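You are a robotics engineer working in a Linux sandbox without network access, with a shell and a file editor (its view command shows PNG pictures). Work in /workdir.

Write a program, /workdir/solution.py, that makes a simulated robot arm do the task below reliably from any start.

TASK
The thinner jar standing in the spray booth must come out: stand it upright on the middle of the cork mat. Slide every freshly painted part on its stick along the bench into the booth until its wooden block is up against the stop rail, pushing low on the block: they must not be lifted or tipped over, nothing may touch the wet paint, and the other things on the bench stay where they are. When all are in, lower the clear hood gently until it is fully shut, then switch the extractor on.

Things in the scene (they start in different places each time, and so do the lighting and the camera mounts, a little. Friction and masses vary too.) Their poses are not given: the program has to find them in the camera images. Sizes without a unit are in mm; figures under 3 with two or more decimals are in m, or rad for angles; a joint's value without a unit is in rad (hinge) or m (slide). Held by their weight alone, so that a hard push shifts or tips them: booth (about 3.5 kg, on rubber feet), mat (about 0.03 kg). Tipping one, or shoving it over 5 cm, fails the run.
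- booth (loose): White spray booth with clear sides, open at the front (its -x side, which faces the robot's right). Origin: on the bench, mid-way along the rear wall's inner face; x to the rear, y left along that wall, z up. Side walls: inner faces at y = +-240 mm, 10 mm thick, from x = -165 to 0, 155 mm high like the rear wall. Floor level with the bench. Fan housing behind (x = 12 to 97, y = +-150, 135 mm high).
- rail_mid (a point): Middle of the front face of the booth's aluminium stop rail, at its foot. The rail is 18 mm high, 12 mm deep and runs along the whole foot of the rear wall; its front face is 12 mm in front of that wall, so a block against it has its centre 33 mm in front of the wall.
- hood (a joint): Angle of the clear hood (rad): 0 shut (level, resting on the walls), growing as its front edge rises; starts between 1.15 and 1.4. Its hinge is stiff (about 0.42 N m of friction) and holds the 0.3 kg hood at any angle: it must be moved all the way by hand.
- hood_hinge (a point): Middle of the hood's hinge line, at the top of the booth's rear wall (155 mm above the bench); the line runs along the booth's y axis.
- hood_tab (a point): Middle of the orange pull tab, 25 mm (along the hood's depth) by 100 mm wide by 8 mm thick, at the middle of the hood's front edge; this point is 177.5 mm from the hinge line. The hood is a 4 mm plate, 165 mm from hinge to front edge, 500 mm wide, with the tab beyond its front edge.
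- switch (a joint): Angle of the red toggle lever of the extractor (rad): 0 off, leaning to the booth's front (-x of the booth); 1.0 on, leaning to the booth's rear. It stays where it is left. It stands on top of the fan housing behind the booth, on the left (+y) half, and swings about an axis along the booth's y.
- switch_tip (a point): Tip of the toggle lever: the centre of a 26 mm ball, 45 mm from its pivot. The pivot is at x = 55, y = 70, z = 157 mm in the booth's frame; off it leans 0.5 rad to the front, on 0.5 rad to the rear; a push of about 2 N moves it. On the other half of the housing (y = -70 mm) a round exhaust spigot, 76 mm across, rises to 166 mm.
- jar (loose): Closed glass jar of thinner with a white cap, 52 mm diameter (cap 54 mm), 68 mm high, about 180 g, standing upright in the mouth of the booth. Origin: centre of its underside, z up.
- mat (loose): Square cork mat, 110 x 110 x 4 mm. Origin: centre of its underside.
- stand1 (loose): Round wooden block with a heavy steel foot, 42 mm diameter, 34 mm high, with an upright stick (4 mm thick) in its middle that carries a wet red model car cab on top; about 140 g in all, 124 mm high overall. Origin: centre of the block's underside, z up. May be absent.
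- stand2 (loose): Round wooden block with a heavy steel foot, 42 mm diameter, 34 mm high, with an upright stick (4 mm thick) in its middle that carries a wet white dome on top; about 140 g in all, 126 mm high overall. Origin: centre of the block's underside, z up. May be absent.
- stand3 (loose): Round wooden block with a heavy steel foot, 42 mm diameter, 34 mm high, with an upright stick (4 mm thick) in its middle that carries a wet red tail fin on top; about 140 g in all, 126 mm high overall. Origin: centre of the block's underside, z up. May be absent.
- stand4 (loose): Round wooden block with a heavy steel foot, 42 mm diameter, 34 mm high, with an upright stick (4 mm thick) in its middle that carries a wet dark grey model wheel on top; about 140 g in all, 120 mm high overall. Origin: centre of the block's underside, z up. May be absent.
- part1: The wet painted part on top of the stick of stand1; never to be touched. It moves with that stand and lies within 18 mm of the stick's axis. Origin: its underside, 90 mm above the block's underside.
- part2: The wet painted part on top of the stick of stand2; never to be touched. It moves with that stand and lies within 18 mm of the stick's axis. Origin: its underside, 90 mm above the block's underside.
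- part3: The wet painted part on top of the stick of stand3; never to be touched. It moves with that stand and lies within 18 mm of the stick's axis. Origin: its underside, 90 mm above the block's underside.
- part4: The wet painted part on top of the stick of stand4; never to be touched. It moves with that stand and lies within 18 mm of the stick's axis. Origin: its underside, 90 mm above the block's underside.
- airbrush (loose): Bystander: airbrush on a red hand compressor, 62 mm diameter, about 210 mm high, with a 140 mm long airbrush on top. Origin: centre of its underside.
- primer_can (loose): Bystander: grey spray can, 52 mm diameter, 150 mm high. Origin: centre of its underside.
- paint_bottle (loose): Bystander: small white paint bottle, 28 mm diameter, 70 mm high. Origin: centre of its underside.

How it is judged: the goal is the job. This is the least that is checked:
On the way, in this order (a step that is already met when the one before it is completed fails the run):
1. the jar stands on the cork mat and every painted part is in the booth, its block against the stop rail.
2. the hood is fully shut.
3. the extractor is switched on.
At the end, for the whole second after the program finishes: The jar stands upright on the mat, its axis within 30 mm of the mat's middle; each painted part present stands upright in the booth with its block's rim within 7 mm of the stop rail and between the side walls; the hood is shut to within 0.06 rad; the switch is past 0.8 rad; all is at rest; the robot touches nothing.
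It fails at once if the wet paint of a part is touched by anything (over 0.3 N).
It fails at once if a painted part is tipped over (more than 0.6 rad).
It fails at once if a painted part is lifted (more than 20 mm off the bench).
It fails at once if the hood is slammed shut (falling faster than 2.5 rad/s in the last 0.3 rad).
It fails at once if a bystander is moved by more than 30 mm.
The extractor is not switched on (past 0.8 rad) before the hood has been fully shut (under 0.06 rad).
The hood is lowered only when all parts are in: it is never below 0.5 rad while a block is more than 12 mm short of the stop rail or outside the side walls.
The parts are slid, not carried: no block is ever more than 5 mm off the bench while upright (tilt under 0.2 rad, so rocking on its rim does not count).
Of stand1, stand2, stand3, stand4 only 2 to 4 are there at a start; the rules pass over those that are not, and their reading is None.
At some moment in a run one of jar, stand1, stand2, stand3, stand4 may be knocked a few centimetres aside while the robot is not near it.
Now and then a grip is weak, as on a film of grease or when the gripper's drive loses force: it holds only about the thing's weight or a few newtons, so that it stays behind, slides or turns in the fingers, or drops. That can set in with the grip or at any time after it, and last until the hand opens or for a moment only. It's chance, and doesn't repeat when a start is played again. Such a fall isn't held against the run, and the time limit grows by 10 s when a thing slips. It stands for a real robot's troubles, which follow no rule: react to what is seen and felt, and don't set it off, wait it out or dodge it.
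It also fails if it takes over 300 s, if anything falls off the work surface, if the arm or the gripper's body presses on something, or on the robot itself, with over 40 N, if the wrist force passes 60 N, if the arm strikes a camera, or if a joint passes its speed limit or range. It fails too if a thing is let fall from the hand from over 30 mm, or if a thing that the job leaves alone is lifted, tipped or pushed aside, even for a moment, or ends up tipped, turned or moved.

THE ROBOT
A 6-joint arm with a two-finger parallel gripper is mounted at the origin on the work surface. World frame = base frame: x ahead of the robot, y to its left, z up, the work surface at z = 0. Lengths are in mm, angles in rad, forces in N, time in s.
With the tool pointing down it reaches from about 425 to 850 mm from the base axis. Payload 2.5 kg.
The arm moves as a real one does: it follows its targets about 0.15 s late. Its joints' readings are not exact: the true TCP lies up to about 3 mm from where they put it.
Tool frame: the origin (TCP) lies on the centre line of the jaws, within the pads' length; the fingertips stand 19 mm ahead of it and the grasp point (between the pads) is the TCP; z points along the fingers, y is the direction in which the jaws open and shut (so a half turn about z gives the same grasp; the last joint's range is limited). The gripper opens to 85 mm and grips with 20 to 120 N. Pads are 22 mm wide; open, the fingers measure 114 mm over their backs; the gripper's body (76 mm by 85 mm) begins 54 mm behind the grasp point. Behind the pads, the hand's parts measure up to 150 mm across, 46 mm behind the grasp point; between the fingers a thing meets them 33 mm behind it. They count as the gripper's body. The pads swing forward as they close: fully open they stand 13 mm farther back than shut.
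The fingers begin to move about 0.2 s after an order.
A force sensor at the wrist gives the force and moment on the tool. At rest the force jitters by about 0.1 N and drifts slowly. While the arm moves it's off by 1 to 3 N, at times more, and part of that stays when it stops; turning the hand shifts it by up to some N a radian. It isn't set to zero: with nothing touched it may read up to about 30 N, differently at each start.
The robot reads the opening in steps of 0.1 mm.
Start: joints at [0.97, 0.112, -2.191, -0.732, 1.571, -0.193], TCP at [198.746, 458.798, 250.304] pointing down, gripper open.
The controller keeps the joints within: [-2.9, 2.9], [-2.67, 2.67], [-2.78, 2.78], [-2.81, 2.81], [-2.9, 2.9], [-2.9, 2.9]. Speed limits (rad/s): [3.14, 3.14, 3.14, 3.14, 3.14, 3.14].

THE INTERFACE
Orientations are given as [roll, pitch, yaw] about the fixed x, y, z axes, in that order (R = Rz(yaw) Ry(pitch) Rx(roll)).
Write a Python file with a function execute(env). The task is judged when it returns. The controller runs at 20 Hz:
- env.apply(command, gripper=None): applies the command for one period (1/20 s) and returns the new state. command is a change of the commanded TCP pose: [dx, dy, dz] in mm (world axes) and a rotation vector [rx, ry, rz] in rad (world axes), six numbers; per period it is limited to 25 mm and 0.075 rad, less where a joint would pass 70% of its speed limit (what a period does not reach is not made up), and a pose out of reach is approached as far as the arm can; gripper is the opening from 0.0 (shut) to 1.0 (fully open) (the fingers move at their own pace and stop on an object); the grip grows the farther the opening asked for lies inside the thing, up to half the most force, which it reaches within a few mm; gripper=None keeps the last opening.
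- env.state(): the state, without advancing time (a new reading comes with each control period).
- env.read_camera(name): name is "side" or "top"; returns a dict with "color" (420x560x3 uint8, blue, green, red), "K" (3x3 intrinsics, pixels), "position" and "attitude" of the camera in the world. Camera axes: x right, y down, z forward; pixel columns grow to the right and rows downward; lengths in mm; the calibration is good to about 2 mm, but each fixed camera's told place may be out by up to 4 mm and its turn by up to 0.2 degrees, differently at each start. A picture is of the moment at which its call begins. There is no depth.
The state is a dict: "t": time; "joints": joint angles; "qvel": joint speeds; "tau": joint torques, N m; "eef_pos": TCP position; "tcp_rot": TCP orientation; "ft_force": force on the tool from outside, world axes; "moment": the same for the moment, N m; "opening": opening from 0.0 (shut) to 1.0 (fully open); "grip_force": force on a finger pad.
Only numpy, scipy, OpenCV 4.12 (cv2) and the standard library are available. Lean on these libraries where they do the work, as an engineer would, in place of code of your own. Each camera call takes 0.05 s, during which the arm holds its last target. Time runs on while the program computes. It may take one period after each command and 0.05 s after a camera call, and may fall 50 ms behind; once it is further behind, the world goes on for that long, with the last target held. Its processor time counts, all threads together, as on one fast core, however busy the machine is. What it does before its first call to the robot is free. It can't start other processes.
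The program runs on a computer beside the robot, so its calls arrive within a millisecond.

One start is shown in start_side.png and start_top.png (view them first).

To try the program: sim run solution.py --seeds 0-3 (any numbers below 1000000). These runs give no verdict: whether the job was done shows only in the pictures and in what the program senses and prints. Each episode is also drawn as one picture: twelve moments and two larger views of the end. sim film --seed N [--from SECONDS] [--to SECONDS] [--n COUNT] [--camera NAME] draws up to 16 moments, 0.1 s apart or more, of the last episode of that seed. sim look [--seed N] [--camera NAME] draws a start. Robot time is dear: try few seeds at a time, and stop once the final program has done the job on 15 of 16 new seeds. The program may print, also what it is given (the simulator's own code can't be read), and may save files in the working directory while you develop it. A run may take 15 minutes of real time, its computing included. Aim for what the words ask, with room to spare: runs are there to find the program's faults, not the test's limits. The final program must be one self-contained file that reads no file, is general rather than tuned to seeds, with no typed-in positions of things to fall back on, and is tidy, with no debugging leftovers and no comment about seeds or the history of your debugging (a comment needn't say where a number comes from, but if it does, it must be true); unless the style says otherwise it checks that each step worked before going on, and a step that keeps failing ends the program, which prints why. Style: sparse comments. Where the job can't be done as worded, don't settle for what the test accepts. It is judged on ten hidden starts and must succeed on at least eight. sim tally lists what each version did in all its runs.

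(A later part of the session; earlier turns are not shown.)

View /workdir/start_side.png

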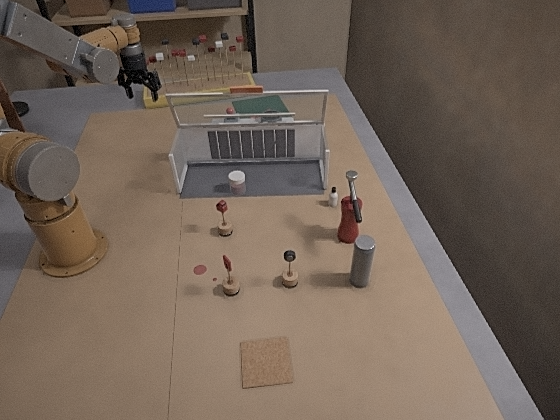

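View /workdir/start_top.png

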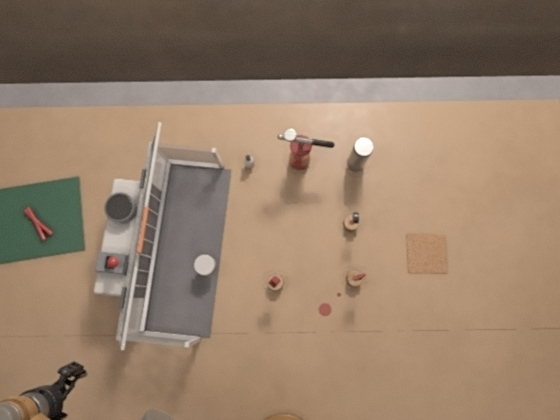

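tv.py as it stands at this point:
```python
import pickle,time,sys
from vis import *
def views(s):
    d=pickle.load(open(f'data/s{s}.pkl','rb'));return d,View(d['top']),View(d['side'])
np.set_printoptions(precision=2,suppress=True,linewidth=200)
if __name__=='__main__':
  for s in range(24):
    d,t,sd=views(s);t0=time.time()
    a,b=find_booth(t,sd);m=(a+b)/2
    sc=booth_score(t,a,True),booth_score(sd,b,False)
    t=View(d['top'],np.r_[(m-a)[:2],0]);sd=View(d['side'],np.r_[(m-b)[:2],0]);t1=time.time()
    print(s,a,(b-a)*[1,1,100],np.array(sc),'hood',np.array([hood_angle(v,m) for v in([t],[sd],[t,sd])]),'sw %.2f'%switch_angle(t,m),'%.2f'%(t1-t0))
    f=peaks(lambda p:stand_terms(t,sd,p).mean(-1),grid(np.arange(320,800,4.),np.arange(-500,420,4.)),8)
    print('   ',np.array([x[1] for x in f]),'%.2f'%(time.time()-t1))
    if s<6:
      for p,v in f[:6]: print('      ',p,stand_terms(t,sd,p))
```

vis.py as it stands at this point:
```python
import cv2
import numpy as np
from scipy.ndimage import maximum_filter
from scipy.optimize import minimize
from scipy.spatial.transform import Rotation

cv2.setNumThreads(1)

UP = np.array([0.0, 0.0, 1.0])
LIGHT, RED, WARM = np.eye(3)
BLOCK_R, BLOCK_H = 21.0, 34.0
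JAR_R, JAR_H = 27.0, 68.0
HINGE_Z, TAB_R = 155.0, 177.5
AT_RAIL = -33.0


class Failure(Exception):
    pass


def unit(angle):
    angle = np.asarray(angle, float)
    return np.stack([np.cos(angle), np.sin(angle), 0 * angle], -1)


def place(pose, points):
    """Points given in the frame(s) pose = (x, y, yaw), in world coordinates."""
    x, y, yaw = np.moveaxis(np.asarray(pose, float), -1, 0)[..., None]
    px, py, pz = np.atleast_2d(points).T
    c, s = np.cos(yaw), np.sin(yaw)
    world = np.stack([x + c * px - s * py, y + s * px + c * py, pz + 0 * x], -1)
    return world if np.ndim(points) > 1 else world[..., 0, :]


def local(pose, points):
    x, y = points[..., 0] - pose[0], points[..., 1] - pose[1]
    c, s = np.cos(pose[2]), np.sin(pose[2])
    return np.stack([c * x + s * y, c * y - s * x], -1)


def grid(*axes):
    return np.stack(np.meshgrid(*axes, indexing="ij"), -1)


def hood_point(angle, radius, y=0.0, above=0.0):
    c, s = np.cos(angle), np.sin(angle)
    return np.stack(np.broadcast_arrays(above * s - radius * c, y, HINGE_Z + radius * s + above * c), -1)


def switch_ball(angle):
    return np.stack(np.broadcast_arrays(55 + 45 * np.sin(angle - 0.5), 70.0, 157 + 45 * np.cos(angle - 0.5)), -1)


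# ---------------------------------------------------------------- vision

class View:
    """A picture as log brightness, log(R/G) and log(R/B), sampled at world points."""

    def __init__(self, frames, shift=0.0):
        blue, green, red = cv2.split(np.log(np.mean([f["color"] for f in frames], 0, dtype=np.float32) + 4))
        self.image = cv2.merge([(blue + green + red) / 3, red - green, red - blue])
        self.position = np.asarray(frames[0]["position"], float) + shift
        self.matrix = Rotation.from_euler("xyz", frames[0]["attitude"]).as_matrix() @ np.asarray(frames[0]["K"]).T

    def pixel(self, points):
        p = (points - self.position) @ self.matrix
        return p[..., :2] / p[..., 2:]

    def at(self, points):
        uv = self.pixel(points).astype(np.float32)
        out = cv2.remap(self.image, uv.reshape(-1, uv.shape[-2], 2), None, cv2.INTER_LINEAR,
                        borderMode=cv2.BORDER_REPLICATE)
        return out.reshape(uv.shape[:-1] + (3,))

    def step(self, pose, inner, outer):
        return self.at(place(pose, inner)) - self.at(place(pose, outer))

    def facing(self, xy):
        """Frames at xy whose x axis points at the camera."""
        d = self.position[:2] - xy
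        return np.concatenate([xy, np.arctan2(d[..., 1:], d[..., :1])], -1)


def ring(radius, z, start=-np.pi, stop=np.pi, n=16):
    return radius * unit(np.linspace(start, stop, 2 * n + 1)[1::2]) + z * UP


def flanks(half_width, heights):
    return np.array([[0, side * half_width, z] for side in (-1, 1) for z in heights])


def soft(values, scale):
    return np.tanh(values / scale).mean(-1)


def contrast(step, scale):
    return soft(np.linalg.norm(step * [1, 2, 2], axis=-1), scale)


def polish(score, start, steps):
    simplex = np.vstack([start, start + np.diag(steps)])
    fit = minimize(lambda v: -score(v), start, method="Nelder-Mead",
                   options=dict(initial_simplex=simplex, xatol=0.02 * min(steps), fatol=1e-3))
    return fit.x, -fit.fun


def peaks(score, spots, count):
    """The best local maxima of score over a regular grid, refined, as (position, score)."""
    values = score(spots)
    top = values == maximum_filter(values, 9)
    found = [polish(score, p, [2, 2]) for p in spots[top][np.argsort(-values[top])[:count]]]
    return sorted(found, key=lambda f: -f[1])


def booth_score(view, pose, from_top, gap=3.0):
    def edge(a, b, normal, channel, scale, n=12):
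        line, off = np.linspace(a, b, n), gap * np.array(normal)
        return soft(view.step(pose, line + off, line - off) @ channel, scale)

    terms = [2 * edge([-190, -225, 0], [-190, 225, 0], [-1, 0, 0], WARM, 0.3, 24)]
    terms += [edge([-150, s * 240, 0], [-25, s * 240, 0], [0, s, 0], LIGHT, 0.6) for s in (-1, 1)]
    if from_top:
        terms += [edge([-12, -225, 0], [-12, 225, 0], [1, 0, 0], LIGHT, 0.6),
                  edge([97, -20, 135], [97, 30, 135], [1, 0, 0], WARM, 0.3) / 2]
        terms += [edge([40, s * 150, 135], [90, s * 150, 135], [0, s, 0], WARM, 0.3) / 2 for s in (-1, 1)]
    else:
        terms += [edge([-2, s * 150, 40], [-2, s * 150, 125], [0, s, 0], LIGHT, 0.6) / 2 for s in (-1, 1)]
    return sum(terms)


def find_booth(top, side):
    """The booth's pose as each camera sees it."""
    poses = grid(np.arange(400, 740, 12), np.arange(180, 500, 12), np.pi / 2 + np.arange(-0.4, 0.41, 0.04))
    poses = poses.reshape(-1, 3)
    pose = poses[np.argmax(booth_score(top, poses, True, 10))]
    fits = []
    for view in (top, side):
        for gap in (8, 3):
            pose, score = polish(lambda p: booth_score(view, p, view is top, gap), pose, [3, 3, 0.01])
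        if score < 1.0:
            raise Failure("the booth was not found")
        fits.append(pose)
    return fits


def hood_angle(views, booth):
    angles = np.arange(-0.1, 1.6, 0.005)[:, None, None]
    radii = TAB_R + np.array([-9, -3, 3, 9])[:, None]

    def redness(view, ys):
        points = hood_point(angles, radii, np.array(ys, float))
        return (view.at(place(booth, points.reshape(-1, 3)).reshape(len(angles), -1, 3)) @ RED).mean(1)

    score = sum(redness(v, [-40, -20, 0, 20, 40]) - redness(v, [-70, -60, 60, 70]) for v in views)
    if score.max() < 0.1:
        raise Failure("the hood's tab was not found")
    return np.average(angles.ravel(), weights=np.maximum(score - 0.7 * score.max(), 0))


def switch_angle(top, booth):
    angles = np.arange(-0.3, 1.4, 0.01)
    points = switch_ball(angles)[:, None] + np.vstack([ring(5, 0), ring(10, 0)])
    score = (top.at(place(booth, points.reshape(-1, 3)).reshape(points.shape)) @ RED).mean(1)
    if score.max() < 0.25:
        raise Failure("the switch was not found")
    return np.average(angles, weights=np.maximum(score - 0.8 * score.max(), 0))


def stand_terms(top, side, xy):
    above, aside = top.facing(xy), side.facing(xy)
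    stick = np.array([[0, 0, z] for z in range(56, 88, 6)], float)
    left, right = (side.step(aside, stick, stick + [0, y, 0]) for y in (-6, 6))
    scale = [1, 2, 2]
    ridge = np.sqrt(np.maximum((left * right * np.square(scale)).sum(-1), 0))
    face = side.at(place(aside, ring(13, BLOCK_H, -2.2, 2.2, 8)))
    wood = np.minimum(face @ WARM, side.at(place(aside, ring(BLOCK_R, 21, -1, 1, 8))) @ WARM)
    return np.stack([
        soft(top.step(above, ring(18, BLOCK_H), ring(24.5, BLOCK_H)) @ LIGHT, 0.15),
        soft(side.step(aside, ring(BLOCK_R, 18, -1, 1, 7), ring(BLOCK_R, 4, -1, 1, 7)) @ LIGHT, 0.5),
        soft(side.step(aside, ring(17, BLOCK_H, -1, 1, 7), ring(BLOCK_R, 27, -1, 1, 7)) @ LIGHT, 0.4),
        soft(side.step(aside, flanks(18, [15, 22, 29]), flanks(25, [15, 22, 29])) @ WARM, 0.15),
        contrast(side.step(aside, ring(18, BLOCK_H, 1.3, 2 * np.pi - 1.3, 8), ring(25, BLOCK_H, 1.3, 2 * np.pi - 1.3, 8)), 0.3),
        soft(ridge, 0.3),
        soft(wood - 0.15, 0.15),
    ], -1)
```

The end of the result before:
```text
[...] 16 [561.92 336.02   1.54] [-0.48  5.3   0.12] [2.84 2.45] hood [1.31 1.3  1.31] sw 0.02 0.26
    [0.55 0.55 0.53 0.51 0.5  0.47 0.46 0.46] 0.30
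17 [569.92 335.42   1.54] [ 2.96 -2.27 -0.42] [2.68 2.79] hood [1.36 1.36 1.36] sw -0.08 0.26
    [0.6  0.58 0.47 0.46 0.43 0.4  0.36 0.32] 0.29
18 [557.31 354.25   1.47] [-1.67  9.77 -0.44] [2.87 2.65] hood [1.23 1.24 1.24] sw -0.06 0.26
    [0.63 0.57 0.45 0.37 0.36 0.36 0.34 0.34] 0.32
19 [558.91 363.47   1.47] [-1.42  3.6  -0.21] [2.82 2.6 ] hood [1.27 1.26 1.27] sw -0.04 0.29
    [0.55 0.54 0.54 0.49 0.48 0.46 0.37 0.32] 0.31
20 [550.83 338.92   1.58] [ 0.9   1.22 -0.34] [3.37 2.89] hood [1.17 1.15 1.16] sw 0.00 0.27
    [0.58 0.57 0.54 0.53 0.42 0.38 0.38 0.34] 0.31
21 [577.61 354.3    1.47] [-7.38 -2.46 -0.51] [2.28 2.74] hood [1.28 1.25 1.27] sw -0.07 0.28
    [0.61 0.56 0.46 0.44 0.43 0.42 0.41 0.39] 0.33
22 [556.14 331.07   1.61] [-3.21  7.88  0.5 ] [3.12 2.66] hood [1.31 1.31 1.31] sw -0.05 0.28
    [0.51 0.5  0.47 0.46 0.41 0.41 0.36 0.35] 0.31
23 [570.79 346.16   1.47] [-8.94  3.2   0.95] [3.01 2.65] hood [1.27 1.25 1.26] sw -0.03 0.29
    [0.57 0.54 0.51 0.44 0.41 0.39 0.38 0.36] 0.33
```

```bash
cd /workdir; cat > t2.py <<'E'
from tv import *
rows=[]
for s in (4,5,8,12,14,16,21,22):
    d,t,sd=views(s);a,b=find_booth(t,sd);m=(a+b)/2
    t=View(d['top'],np.r_[(m-a)[:2],0]);sd=View(d['side'],np.r_[(m-b)[:2],0])
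    f=peaks(lambda p:stand_terms(t,sd,p).mean(-1),grid(np.arange(320,700,4.),np.arange(-500,420,4.)),8)
    keep=[]
    for p,v in f:
        if all(np.linalg.norm(p-k)>60 for k in keep):keep.append(p)
    r=[]
    for p in (keep*3)[:3]:
      for v,c,z in((t,'top',50),(sd,'side',50)):
        im=np.mean([x['color'] for x in d[c]],0).astype(np.float32)
        u=v.pixel(np.r_[p,z]);n=36 if c=='top' else 56
        r.append(cv2.resize(cv2.getRectSubPix(im,(n,n),tuple(u)),(250,250),interpolation=cv2.INTER_CUBIC))
    rows.append(np.hstack(r))
cv2.imwrite('t.png',np.clip(np.vstack(rows)*1.2,0,255).astype(np.uint8))
E
python3 t2.py
```

View /workdir/t.png

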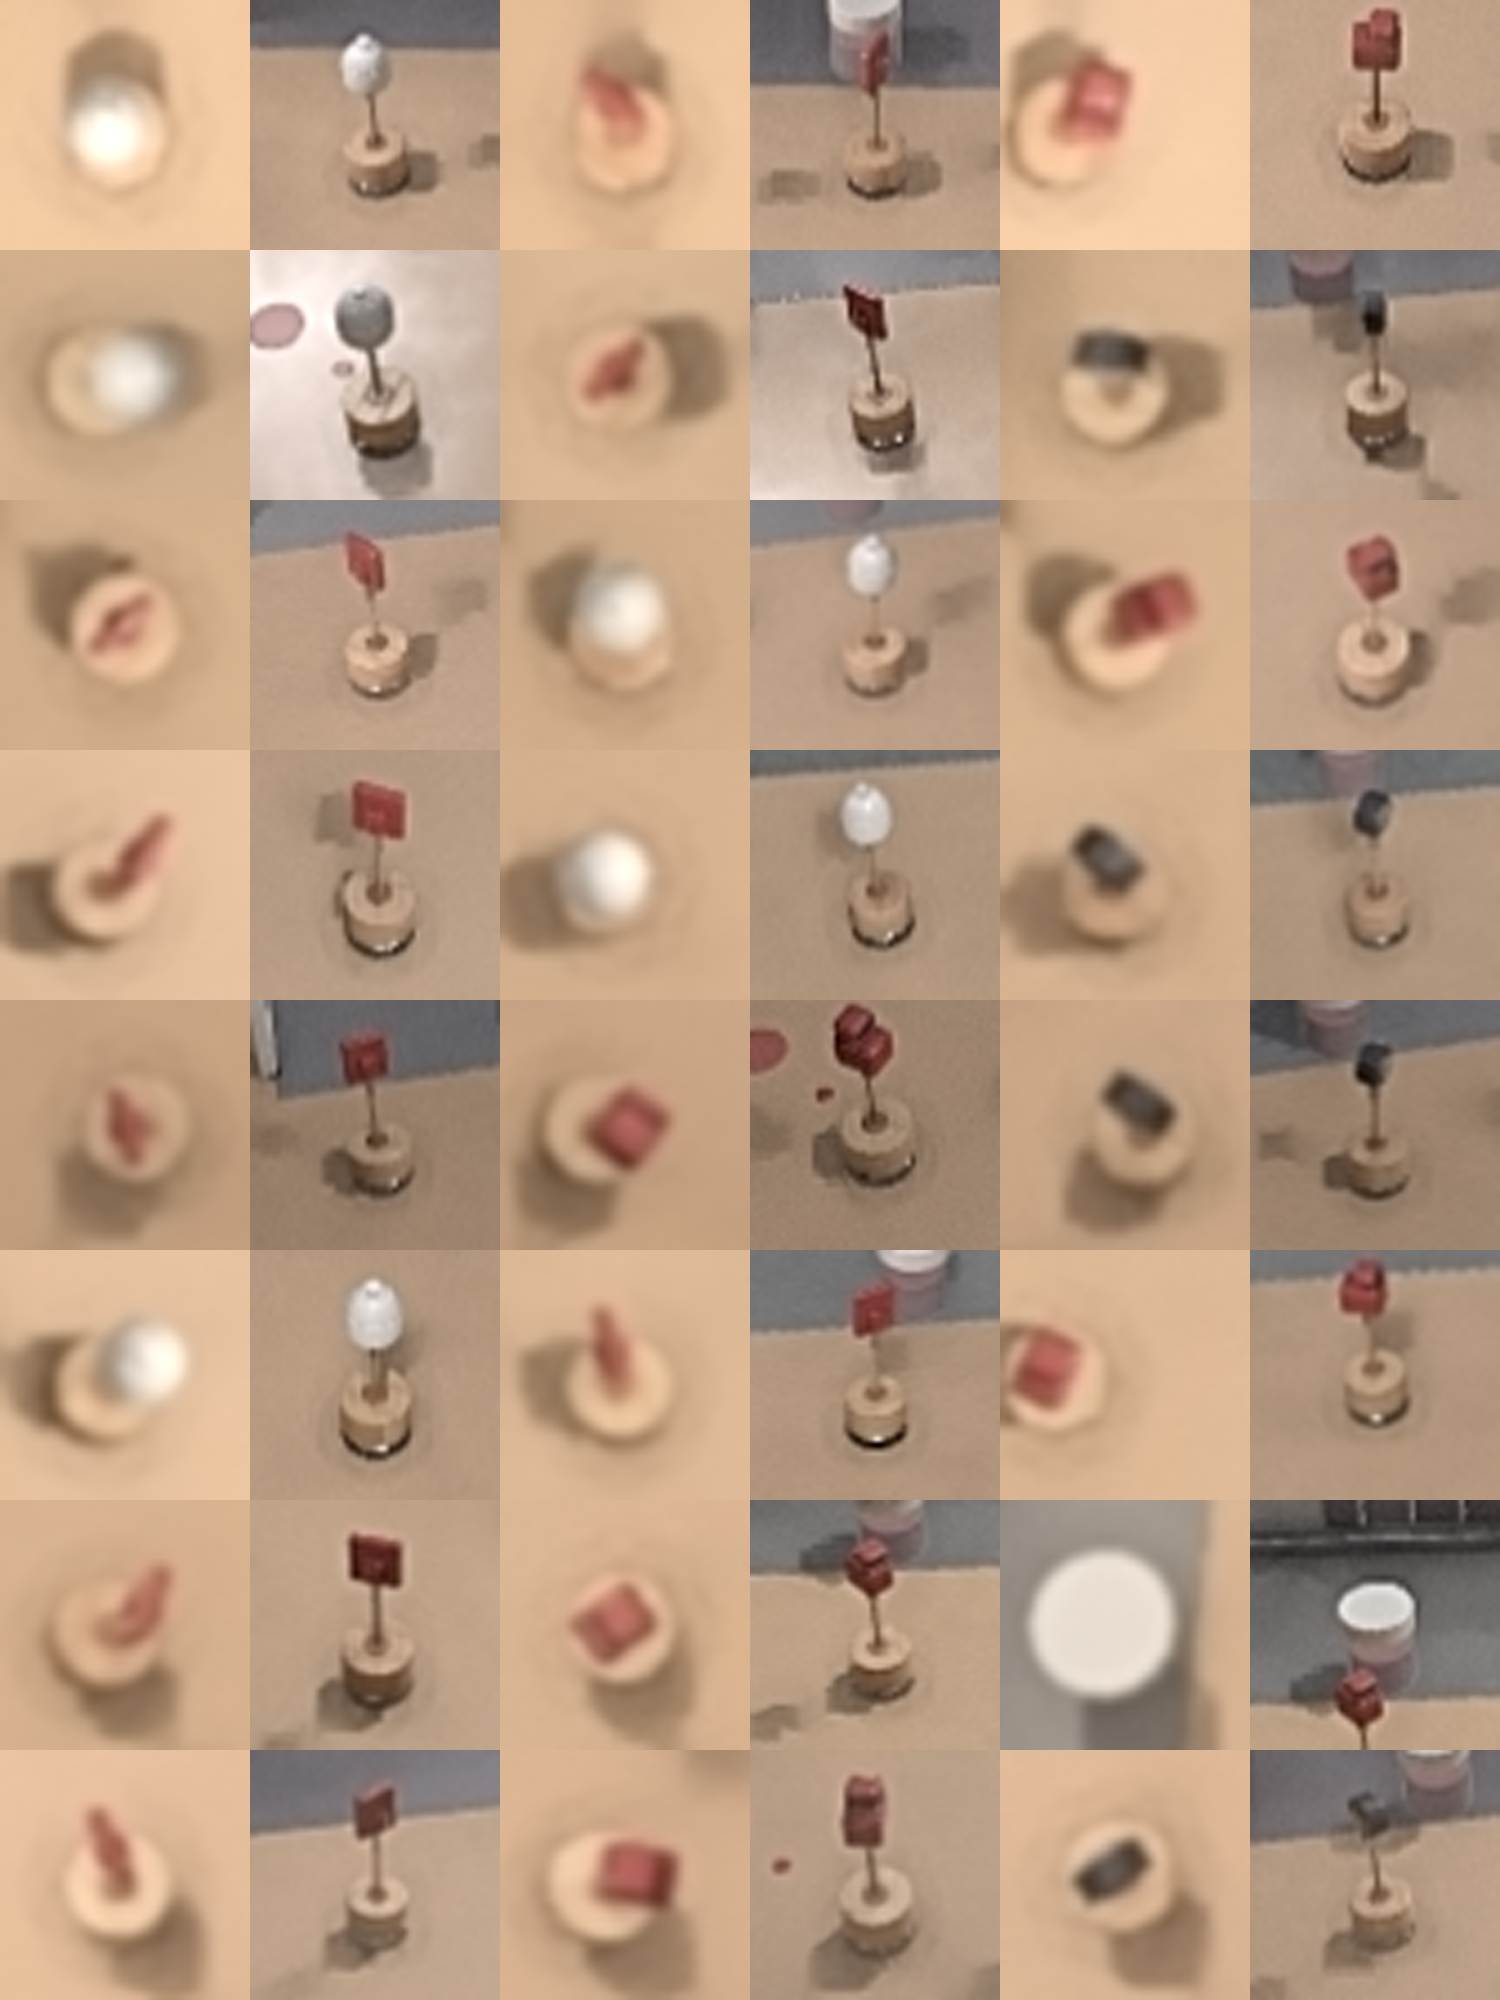

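```bash
cd /workdir; python3 - <<'E'
s=open('vis.py').read()
s=s[:s.index('def stand_terms')]
s=s.replace("import minimize","import least_squares, minimize")
s=s.replace('''    def __init__(self, frames, shift=0.0):''','''    def __init__(self, frames, correction=np.zeros(6)):''')
s=s.replace('''        self.position = np.asarray(frames[0]["position"], float) + shift
        self.matrix = Rotation.from_euler("xyz", frames[0]["attitude"]).as_matrix() @ np.asarray(frames[0]["K"]).T
''','''        self.told = frames[0]
        self.correct(correction)

    def correct(self, correction):
        turn = Rotation.from_rotvec(correction[3:]) * Rotation.from_euler("xyz", self.told["attitude"])
        self.position = self.told["position"] + correction[:3]
        self.matrix = turn.as_matrix() @ np.asarray(self.told["K"]).T

    def on_bench(self, pixels, z):
        rays = np.c_[pixels, np.ones(len(pixels))] @ np.linalg.inv(self.matrix)
        return self.position + rays * ((z - self.position[2]) / rays[:, 2])[:, None]
''')
s+='''def standout(view, frames, centre, around, scale):
    """How much the colour at centre differs from nearly all of its surroundings."""
    step = view.at(place(frames, centre)).mean(-2, keepdims=True) - view.at(place(frames, around))
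    size = np.sort(np.linalg.norm(step * [0.5, 2, 2], axis=-1), -1)
    return soft(size[..., :len(around) // 2], scale)


def block_terms(top, side, xy):
    above, aside = top.facing(xy), side.facing(xy)
    stick = np.array([[0, 0, z] for z in range(56, 88, 6)], float)
    left, right = (side.step(aside, stick, stick + [0, y, 0]) for y in (-6, 6))
    rim = top.step(above, ring(18, BLOCK_H), ring(24, BLOCK_H))
    sides = side.step(aside, flanks(18, [15, 22, 29]), flanks(24, [15, 22, 29]))
    return np.stack([
        soft(rim @ (LIGHT + WARM), 0.2),
        soft(sides @ WARM, 0.2),
        soft(side.step(aside, ring(BLOCK_R, 15, -1, 1, 7), ring(BLOCK_R, 4, -1, 1, 7)) @ LIGHT, 0.6),
        soft(side.step(aside, ring(26, 0, -1, 1, 7), ring(BLOCK_R, 3, -1, 1, 7)) @ LIGHT, 0.6),
        soft(np.sqrt(np.maximum((left * right * [1, 4, 4]).sum(-1), 0)), 0.5),
    ], -1)


def stand_terms(top, side, xy):
    above, aside = top.facing(xy), side.facing(xy)
    wood = side.at(place(aside, np.vstack([ring(13, BLOCK_H, -2.2, 2.2, 6), ring(BLOCK_R, 21, -1, 1, 6)])))
    wooden = soft(np.clip(wood @ WARM - 0.12, 0, None), 0.1) * ((wood @ RED) < 0.42).mean(-1)
    halo = np.vstack([flanks(28, [85, 105, 125]), flanks(10, [150])])
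    return np.stack([wooden, standout(top, above, ring(4, 108, n=4), ring(28, 108, n=12), 0.6),
                     standout(side, aside, flanks(3, [100, 112]), halo, 0.6), block_terms(top, side, xy).mean(-1)], -1)


def stand_score(top, side, xy):
    t = stand_terms(top, side, xy)
    return t[..., 0] * (np.sqrt(t[..., 1] * t[..., 2]) + 1.5 * t[..., 3])


def cap_score(top, side, xy, radius, height):
    """A pale, round, flat top."""
    score = 1.0
    for view, arc in ((top, (-np.pi, np.pi)), (side, (1.2, 2 * np.pi - 1.2))):
        frames = view.facing(xy)
        face = view.at(place(frames, np.vstack([ring(radius - 6, height, n=8), ring(8, height, n=4)])))
        step = view.step(frames, ring(radius - 3.5, height, *arc), ring(radius + 3.5, height, *arc))
        even = np.exp(-np.linalg.norm(face.std(-2) * [2, 6, 6], axis=-1))
        score = score * even * np.maximum(soft(step @ (LIGHT - 2 * WARM), 0.5), 0)
    return np.sqrt(score)


def mat_score(view, pose, gap):
    along = np.linspace(-45, 45, 8)
    inner, outer = (place([[0, 0, k * np.pi / 2] for k in range(4)], np.c_[0 * along + 55 + d, along, 0 * along + 3])
                    .reshape(-1, 3) for d in (-gap, gap))
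    return soft(view.step(pose, inner, outer) @ (RED + WARM), 0.15)


def find_mat(top, side):
    """The mat's pose as each camera sees it."""
    poses = grid(np.arange(350, 800, 12), np.arange(-600, 0, 12), np.arange(0, 1.5, 0.2)).reshape(-1, 3)
    pose = poses[np.argmax(mat_score(top, poses, 12))]
    fits = []
    for view in (top, side):
        for gap in (10, 4):
            pose, score = polish(lambda p: mat_score(view, p, gap), pose, [3, 3, 0.05])
        fits.append(pose)
        print('mat',round(score,2),end=' ')
    return fits


def calibrate(top, side):
    """The smallest corrections that make both cameras agree on the booth and the mat."""
    corners = [[-190, -240, 0], [-190, 240, 0], [-20, -240, 0], [-20, 240, 0]]
    views, marks = (top, side), []
    for view, booth, mat in zip(views, find_booth(top, side), find_mat(top, side)):
        marks.append(view.pixel(np.vstack([place(booth, corners), place(mat, [[0, 0, 3], [0, 0, 3]])])))
    heights = np.array([0, 0, 0, 0, 3, 3])
    spread = np.array([2, 2, 2, 0.0018, 0.0018, 0.0018])

    def misfit(v):
        top.correct(v[:6] * spread)
        side.correct(v[6:] * spread)
        a, b = (view.on_bench(pixels, heights) for view, pixels in zip(views, marks))
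        return np.r_[v, (a - b).ravel() / 1.5]

    r=least_squares(misfit, np.zeros(12))
    print('res',abs(r.fun[12:]).max()*1.5)
    return r.x.reshape(2, 6) * spread
'''
open('vis.py','w').write(s)
E
cat > t3.py <<'E'
from tv import *
ims=[]
for s in range(24):
    d,t,sd=views(s);t0=time.time()
    c=calibrate(t,sd);t.correct(c[0]);sd.correct(c[1])
    G=grid(np.arange(320,860,5.),np.arange(-560,400,5.));t1=time.time()
    f=peaks(lambda p:stand_score(t,sd,p),G,9)
    keep=[]
    for p,v in f:
        if all(np.linalg.norm(p-k[0])>40 for k in keep):keep.append((p,v))
    print(s,np.array([x[1] for x in keep]),'%.2f %.2f'%(t1-t0,time.time()-t1))
    for nm,r,h in(('jar',27,68),('can',26,150)):
        j=peaks(lambda p:cap_score(t,sd,p,r,h),G,3);print('    ',nm,j[0][0],np.array([x[1] for x in j]),end='')
    print()
    for p,v in keep:
      if v>.6:
        q,_=polish(lambda p:block_terms(t,sd,p).mean(-1),p,[1,1])
        if s<8:print('       ',p,q-p,stand_terms(t,sd,p),block_terms(t,sd,q))
        r=[]
        for vw,cn in((t,'top'),(sd,'side')):
            im=np.mean([x['color'] for x in d[cn]],0).astype(np.float32)
            u=vw.pixel(np.r_[q,20]);n=28;k=4
            I=cv2.resize(cv2.getRectSubPix(im,(n,n),tuple(u)),None,fx=k,fy=k,interpolation=cv2.INTER_CUBIC)
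            for z in(0,34):
              for w in vw.pixel(ring(21,z)+np.r_[q,0]):
                if z or cn=='side': cv2.circle(I,tuple(np.round((w-u)*k+n*k/2-.5).astype(int)),1,(0,255,0),-1)
            r.append(I)
        ims.append(np.hstack(r))
ims+= [ims[0]*0]*(-len(ims)%8)
cv2.imwrite('t.png',np.clip(np.vstack([np.hstack(ims[i:i+8]) for i in range(0,len(ims),8)]),0,255).astype(np.uint8))
E
OMP_NUM_THREADS=1 python3 t3.py
```

View /workdir/t.png

```text
mat 0.71 mat 0.79 res 3.5376338005144135
0 [1.97 1.88 1.38 1.26 0.61 0.6  0.56 0.51 0.46] 0.46 0.39
     jar [468.55 179.11] [0.79 0.24 0.2 ]     can [ 775.77 -214.09] [0.68 0.26 0.24]
        [423.54  42.43] [-0.01 -1.07] [0.98 0.87 0.98 0.73] [0.28 0.63 0.96 0.99 0.78]
        [ 439.62 -231.4 ] [ 0.07 -0.1 ] [0.98 0.86 0.99 0.67] [0.38 0.57 0.82 0.93 0.64]
        [ 598.95 -209.8 ] [-0.71 -0.2 ] [0.99 0.68 0.65 0.49] [0.24 0.52 0.19 0.64 0.87]
        [579.91  40.11] [ 0.02 -0.17] [0.98 0.79 0.26 0.56] [0.4  0.4  0.58 0.75 0.66]
        [ 805.94 -179.91] [ 0.78 -0.25] [0.88 0.64 0.45 0.1 ] [ 0.37  0.01 -0.03  0.08  0.11]
mat 0.65 mat 0.57 res 1.462748246362139
1 [1.82 1.73 1.53 0.58 0.56 0.53 0.47 0.43 0.38] 0.44 0.39
     jar [591.84 195.16] [0.76 0.17 0.17]     can [ 780.69 -224.11] [0.49 0.25 0.19]
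        [440.54  27.29] [0. 0.] [0.99 0.94 1.   0.58] [0.34 0.28 0.61 0.78 0.88]
        [ 608.55 -187.63] [ 0.11 -0.1 ] [0.98 0.87 0.99 0.56] [0.43 0.1  0.6  0.8  0.86]
        [ 429.53 -196.22] [0.08 0.06] [0.99 0.79 0.72 0.53] [0.48 0.18 0.74 0.87 0.4 ]
mat 0.64 mat 0.75 res 1.2942325702060202
2 [2.   1.93 1.54 1.38 0.58 0.54 0.52] 0.44 0.39
     jar [494.23 174.21] [0.86 0.4  0.25]     can [ 779.89 -207.32] [0.65 0.35 0.28]
        [ 606.09 -216.49] [-0.05  0.13] [0.99 0.91 0.97 0.72] [0.51 0.7  0.71 0.88 0.79]
        [ 432.8  -214.95] [0.14 0.08] [0.98 0.82 0.99 0.71] [0.68 0.32 0.85 0.95 0.78]
        [431.31  28.4 ] [0.34 0.19] [0.99 0.57 0.47 0.69] [0.35 0.52 0.77 0.87 0.94]
        [600.19  49.16] [0.19 0.4 ] [0.99 0.8  0.11 0.74] [0.38 0.71 0.93 0.98 0.7 ]
mat 0.76 mat 0.85 res 0.5627475800002912
3 [2.05 1.98 1.69 0.68 0.58 0.46 0.41 0.41 0.35] 0.39 0.38
     jar [560.47 152.89] [0.76 0.29 0.22]     can [ 778.54 -219.8 ] [0.66 0.3  0.23]
        [441.82  24.37] [0.25 0.32] [0.99 0.89 0.98 0.76] [0.4  0.54 0.98 0.99 0.91]
        [609.05  19.82] [-0.16 -1.13] [0.98 0.88 1.   0.73] [0.29 0.57 0.93 0.98 0.92]
        [ 432.91 -231.14] [-0.03  0.07] [0.97 0.79 0.74 0.65] [0.6  0.19 0.93 0.96 0.55]
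        [ 777.66 -220.9 ] [-0.01 -0.02] [0.82 0.25 0.67 0.27] [-0.38  0.22  0.57  0.92  0.04]
mat 0.71 mat 0.72 res 2.953221755610002
4 [1.8  1.63 1.32 0.64 0.59 0.5  0.44 0.43] 0.39 0.37
     jar [583.69 170.11] [0.8  0.18 0.18]     can [ 780.73 -214.14] [0.69 0.31 0.29]
        [583.76  45.18] [0.   0.07] [0.99 0.86 0.97 0.6 ] [0.39 0.17 0.78 0.87 0.8 ]
        [ 574.81 -212.82] [ 0.01 -0.21] [0.99 0.76 0.9  0.54] [0.32 0.06 0.7  0.89 0.76]
        [439.    22.75] [ 0.1  -0.07] [0.98 0.78 0.52 0.47] [0.12 0.29 0.54 0.82 0.61]
        [828.31 -18.01] [0. 0.] [0.71 0.69 0.64 0.15] [ 0.11 -0.19  0.01  0.02  0.81]
mat 0.57 mat 0.81 res 2.8667747613852725
5 [1.76 1.68 1.27 1.27 0.65 0.51 0.48 0.4  0.39] 0.39 0.37
     jar [587.16 175.9 ] [0.86 0.21 0.19]     can [ 773.96 -199.05] [0.6  0.32 0.28]
        [430.68  24.77] [-0.8   0.53] [0.96 0.9  0.99 0.59] [0.43 0.62 0.29 0.81 0.86]
        [ 574.4  -204.15] [-0.   -0.14] [0.97 0.94 0.95 0.52] [0.33 0.34 0.37 0.73 0.84]
        [ 423.25 -209.41] [0.17 0.04] [0.83 0.78 0.4  0.64] [0.48 0.53 0.62 0.91 0.68]
        [604.78  21.11] [0.16 0.25] [0.96 0.61 0.8  0.42] [0.11 0.56 0.23 0.55 0.64]
        [ 765.06 -159.47] [-0.18 -0.05] [0.88 0.24 0.9  0.19] [ 0.13 -0.01  0.01 -0.01  0.83]
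mat 0.6 mat 0.73 res 2.748293650487426
6 [1.65 1.49 1.33 0.61 0.59 0.51 0.5  0.5 ] 0.39 0.40
     jar [530.7  174.71] [0.66 0.18 0.18]     can [ 777.74 -191.64] [0.66 0.27 0.26]
        [455.6    8.22] [ 0.18 -0.15] [0.99 0.87 0.99 0.49] [0.26 0.18 0.45 0.75 0.81]
        [ 590.56 -201.11] [0. 0.] [0.99 0.69 0.99 0.45] [ 0.51 -0.03  0.34  0.68  0.78]
        [ 438.66 -206.67] [ 0.64 -0.04] [0.99 0.74 0.76 0.39] [0.34 0.25 0.13 0.63 0.61]
        [ 799.75 -195.15] [0.83 0.13] [0.95 0.26 0.48 0.19] [-0.    0.18  0.05  0.21  0.52]
mat 0.59 mat 0.72 res 1.6628573167504896
7 [1.93 1.69 0.82 0.65 0.47 0.44 0.44] 0.39 0.40
     jar [477.63 188.29] [0.8  0.24 0.21]     can [ 769.92 -216.97] [0.71 0.33 0.27]
        [ 458.01 -222.04] [0. 0.] [0.99 0.89 0.97 0.67] [0.36 0.3  0.98 0.99 0.73]
        [ 569.68 -229.81] [0. 0.] [0.99 0.78 0.73 0.64] [0.36 0.38 0.92 0.96 0.57]
        [774.21 -78.01] [-1.94 -3.75] [0.98 0.56 0.67 0.15] [-0.06  0.43  0.17 -0.01  0.46]
        [ 808.64 -180.9 ] [ 1.48 -1.46] [0.85 0.72 0.44 0.14] [ 0.45 -0.    0.01  0.01  0.37]
mat 0.57 mat 0.58 res 2.1886067443058437
8 [1.41 1.32 1.15 0.64 0.5  0.41 0.37 0.36] 0.40 0.38
     jar [586.39 194.97] [0.66 0.22 0.2 ]     can [ 774.94 -218.31] [0.7  0.24 0.23]
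mat 0.53 mat 0.69 res 2.0554153328007487
9 [1.54 1.18 1.1  0.62 0.47 0.44 0.43] 0.41 0.37
     jar [504.38 163.72] [0.84 0.2  0.2 ]     can [ 771.01 -226.28] [0.57 0.35 0.25]
mat 0.5 mat 0.55 res 3.143817429694195
10 [1.36 1.21 0.78 0.6  0.44 0.43 0.41] 0.41 0.40
     jar [637.18 154.25] [0.79 0.24 0.19]     can [ 771.23 -227.61] [0.65 0.34 0.26]
mat 0.7 mat 0.69 res 3.211508165078669
11 [1.75 1.65 1.14 0.56 0.55 0.51 0.48 0.42] 0.41 0.39
     jar [438.5  174.47] [0.78 0.21 0.2 ]     can [ 771.58 -206.13] [0.66 0.28 0.25]
mat 0.84 mat 0.66 res 1.952344292396873
12 [1.64 1.56 1.46 1.11 0.56 0.54 0.52 0.51] 0.41 0.42
     jar [588.63 183.99] [0.77 0.31 0.21]     can [ 777.92 -230.2 ] [0.66 0.28 0.24]
mat 0.6 mat 0.86 res 1.9112352253797837
13 [1.65 1.45 1.39 1.26 0.54 0.46 0.42 0.39] 0.45 0.41
     jar [475.7  185.38] [0.79 0.18 0.18]     can [ 774.42 -228.17] [0.71 0.3  0.21]
mat 0.63 mat 0.75 res 3.6046606715134146
14 [1.5  1.46 1.19 1.19 0.58 0.58 0.51 0.49] 0.42 0.40
     jar [574.42 172.44] [0.76 0.34 0.25]     can [ 771.31 -199.66] [0.74 0.3  0.28]
mat 0.75 mat 0.78 res 1.6717103647352474
15 [1.67 1.34 0.55 0.52 0.45 0.38 0.38 0.33 0.3 ] 0.41 0.39
     jar [618.44 179.07] [0.75 0.24 0.22]     can [ 769.49 -221.74] [0.66 0.32 0.26]
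mat 0.72 mat 0.68 res 1.2395176502434424
16 [1.8  1.66 1.55 1.28 0.6  0.6  0.55 0.49] 0.38 0.38
     jar [651.03 164.46] [0.74 0.2  0.19]     can [ 785.57 -199.19] [0.41 0.25 0.24]
mat 0.52 mat 0.83 res 2.097070954795015
17 [1.56 1.46 0.56 0.48 0.47 0.47 0.42 0.42] 0.38 0.36
     jar [588.5  154.04] [0.79 0.23 0.19]     can [ 776.65 -210.07] [0.64 0.25 0.21]
mat 0.71 mat 0.79 res 3.2286829857496286
18 [1.62 1.48 0.66 0.61 0.58 0.55 0.46 0.45] 0.40 0.36
     jar [528.21 193.51] [0.72 0.22 0.18]     can [ 779.28 -196.7 ] [0.73 0.24 0.22]
mat 0.84 mat 0.65 res 3.4543405798224853
19 [1.85 1.52 0.51 0.48 0.46 0.45 0.42 0.38] 0.38 0.34
     jar [496.53 188.39] [0.81 0.21 0.19]     can [ 776.82 -199.06] [0.65 0.23 0.22]
mat 0.63 mat 0.77 res 1.2506620351911693
20 [1.44 1.25 0.59 0.52 0.41 0.39 0.37 0.33] 0.37 0.37
     jar [637.26 164.81] [0.78 0.2  0.19]     can [ 780.28 -204.05] [0.62 0.25 0.24]
mat 0.67 mat 0.75 res 2.4489011879915097
21 [1.7  1.62 0.6  0.58 0.57 0.54 0.47 0.43] 0.38 0.36
     jar [461.25 188.23] [0.73 0.21 0.19]     can [ 772.78 -226.71] [0.59 0.28 0.26]
mat 0.66 mat 0.42 res 0.9765519310862487
22 [1.4  1.33 1.15 0.88 0.88 0.48 0.46 0.43] 0.38 0.34
     jar [462.32 160.54] [0.83 0.19 0.18]     can [ 779.84 -212.89] [0.57 0.27 0.26]
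mat 0.55 mat 0.69 res 2.2286764425140575
23 [1.74 1.35 0.69 0.48 0.47 0.46 0.43] 0.38 0.37
     jar [480.83 183.06] [0.76 0.25 0.22]     can [ 769.54 -231.16] [0.7  0.34 0.3 ]
```

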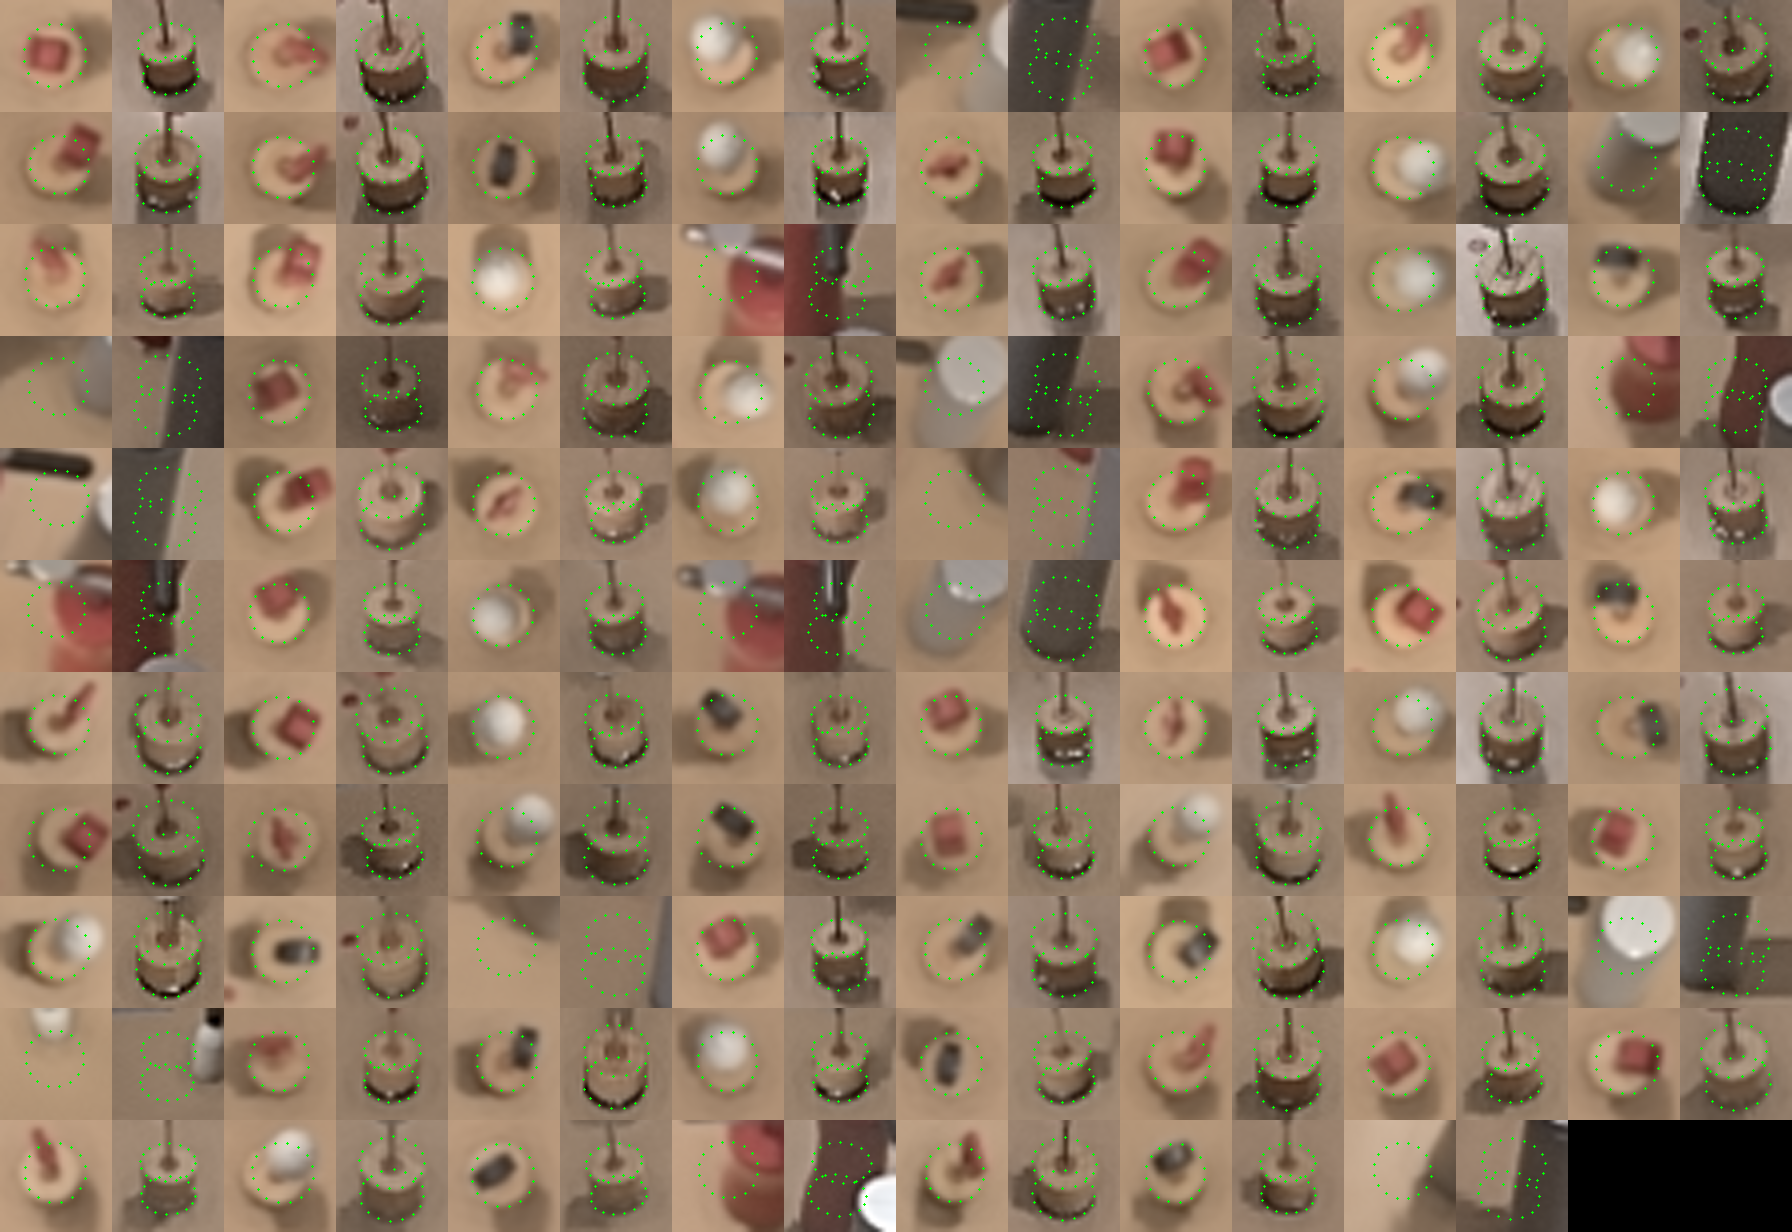

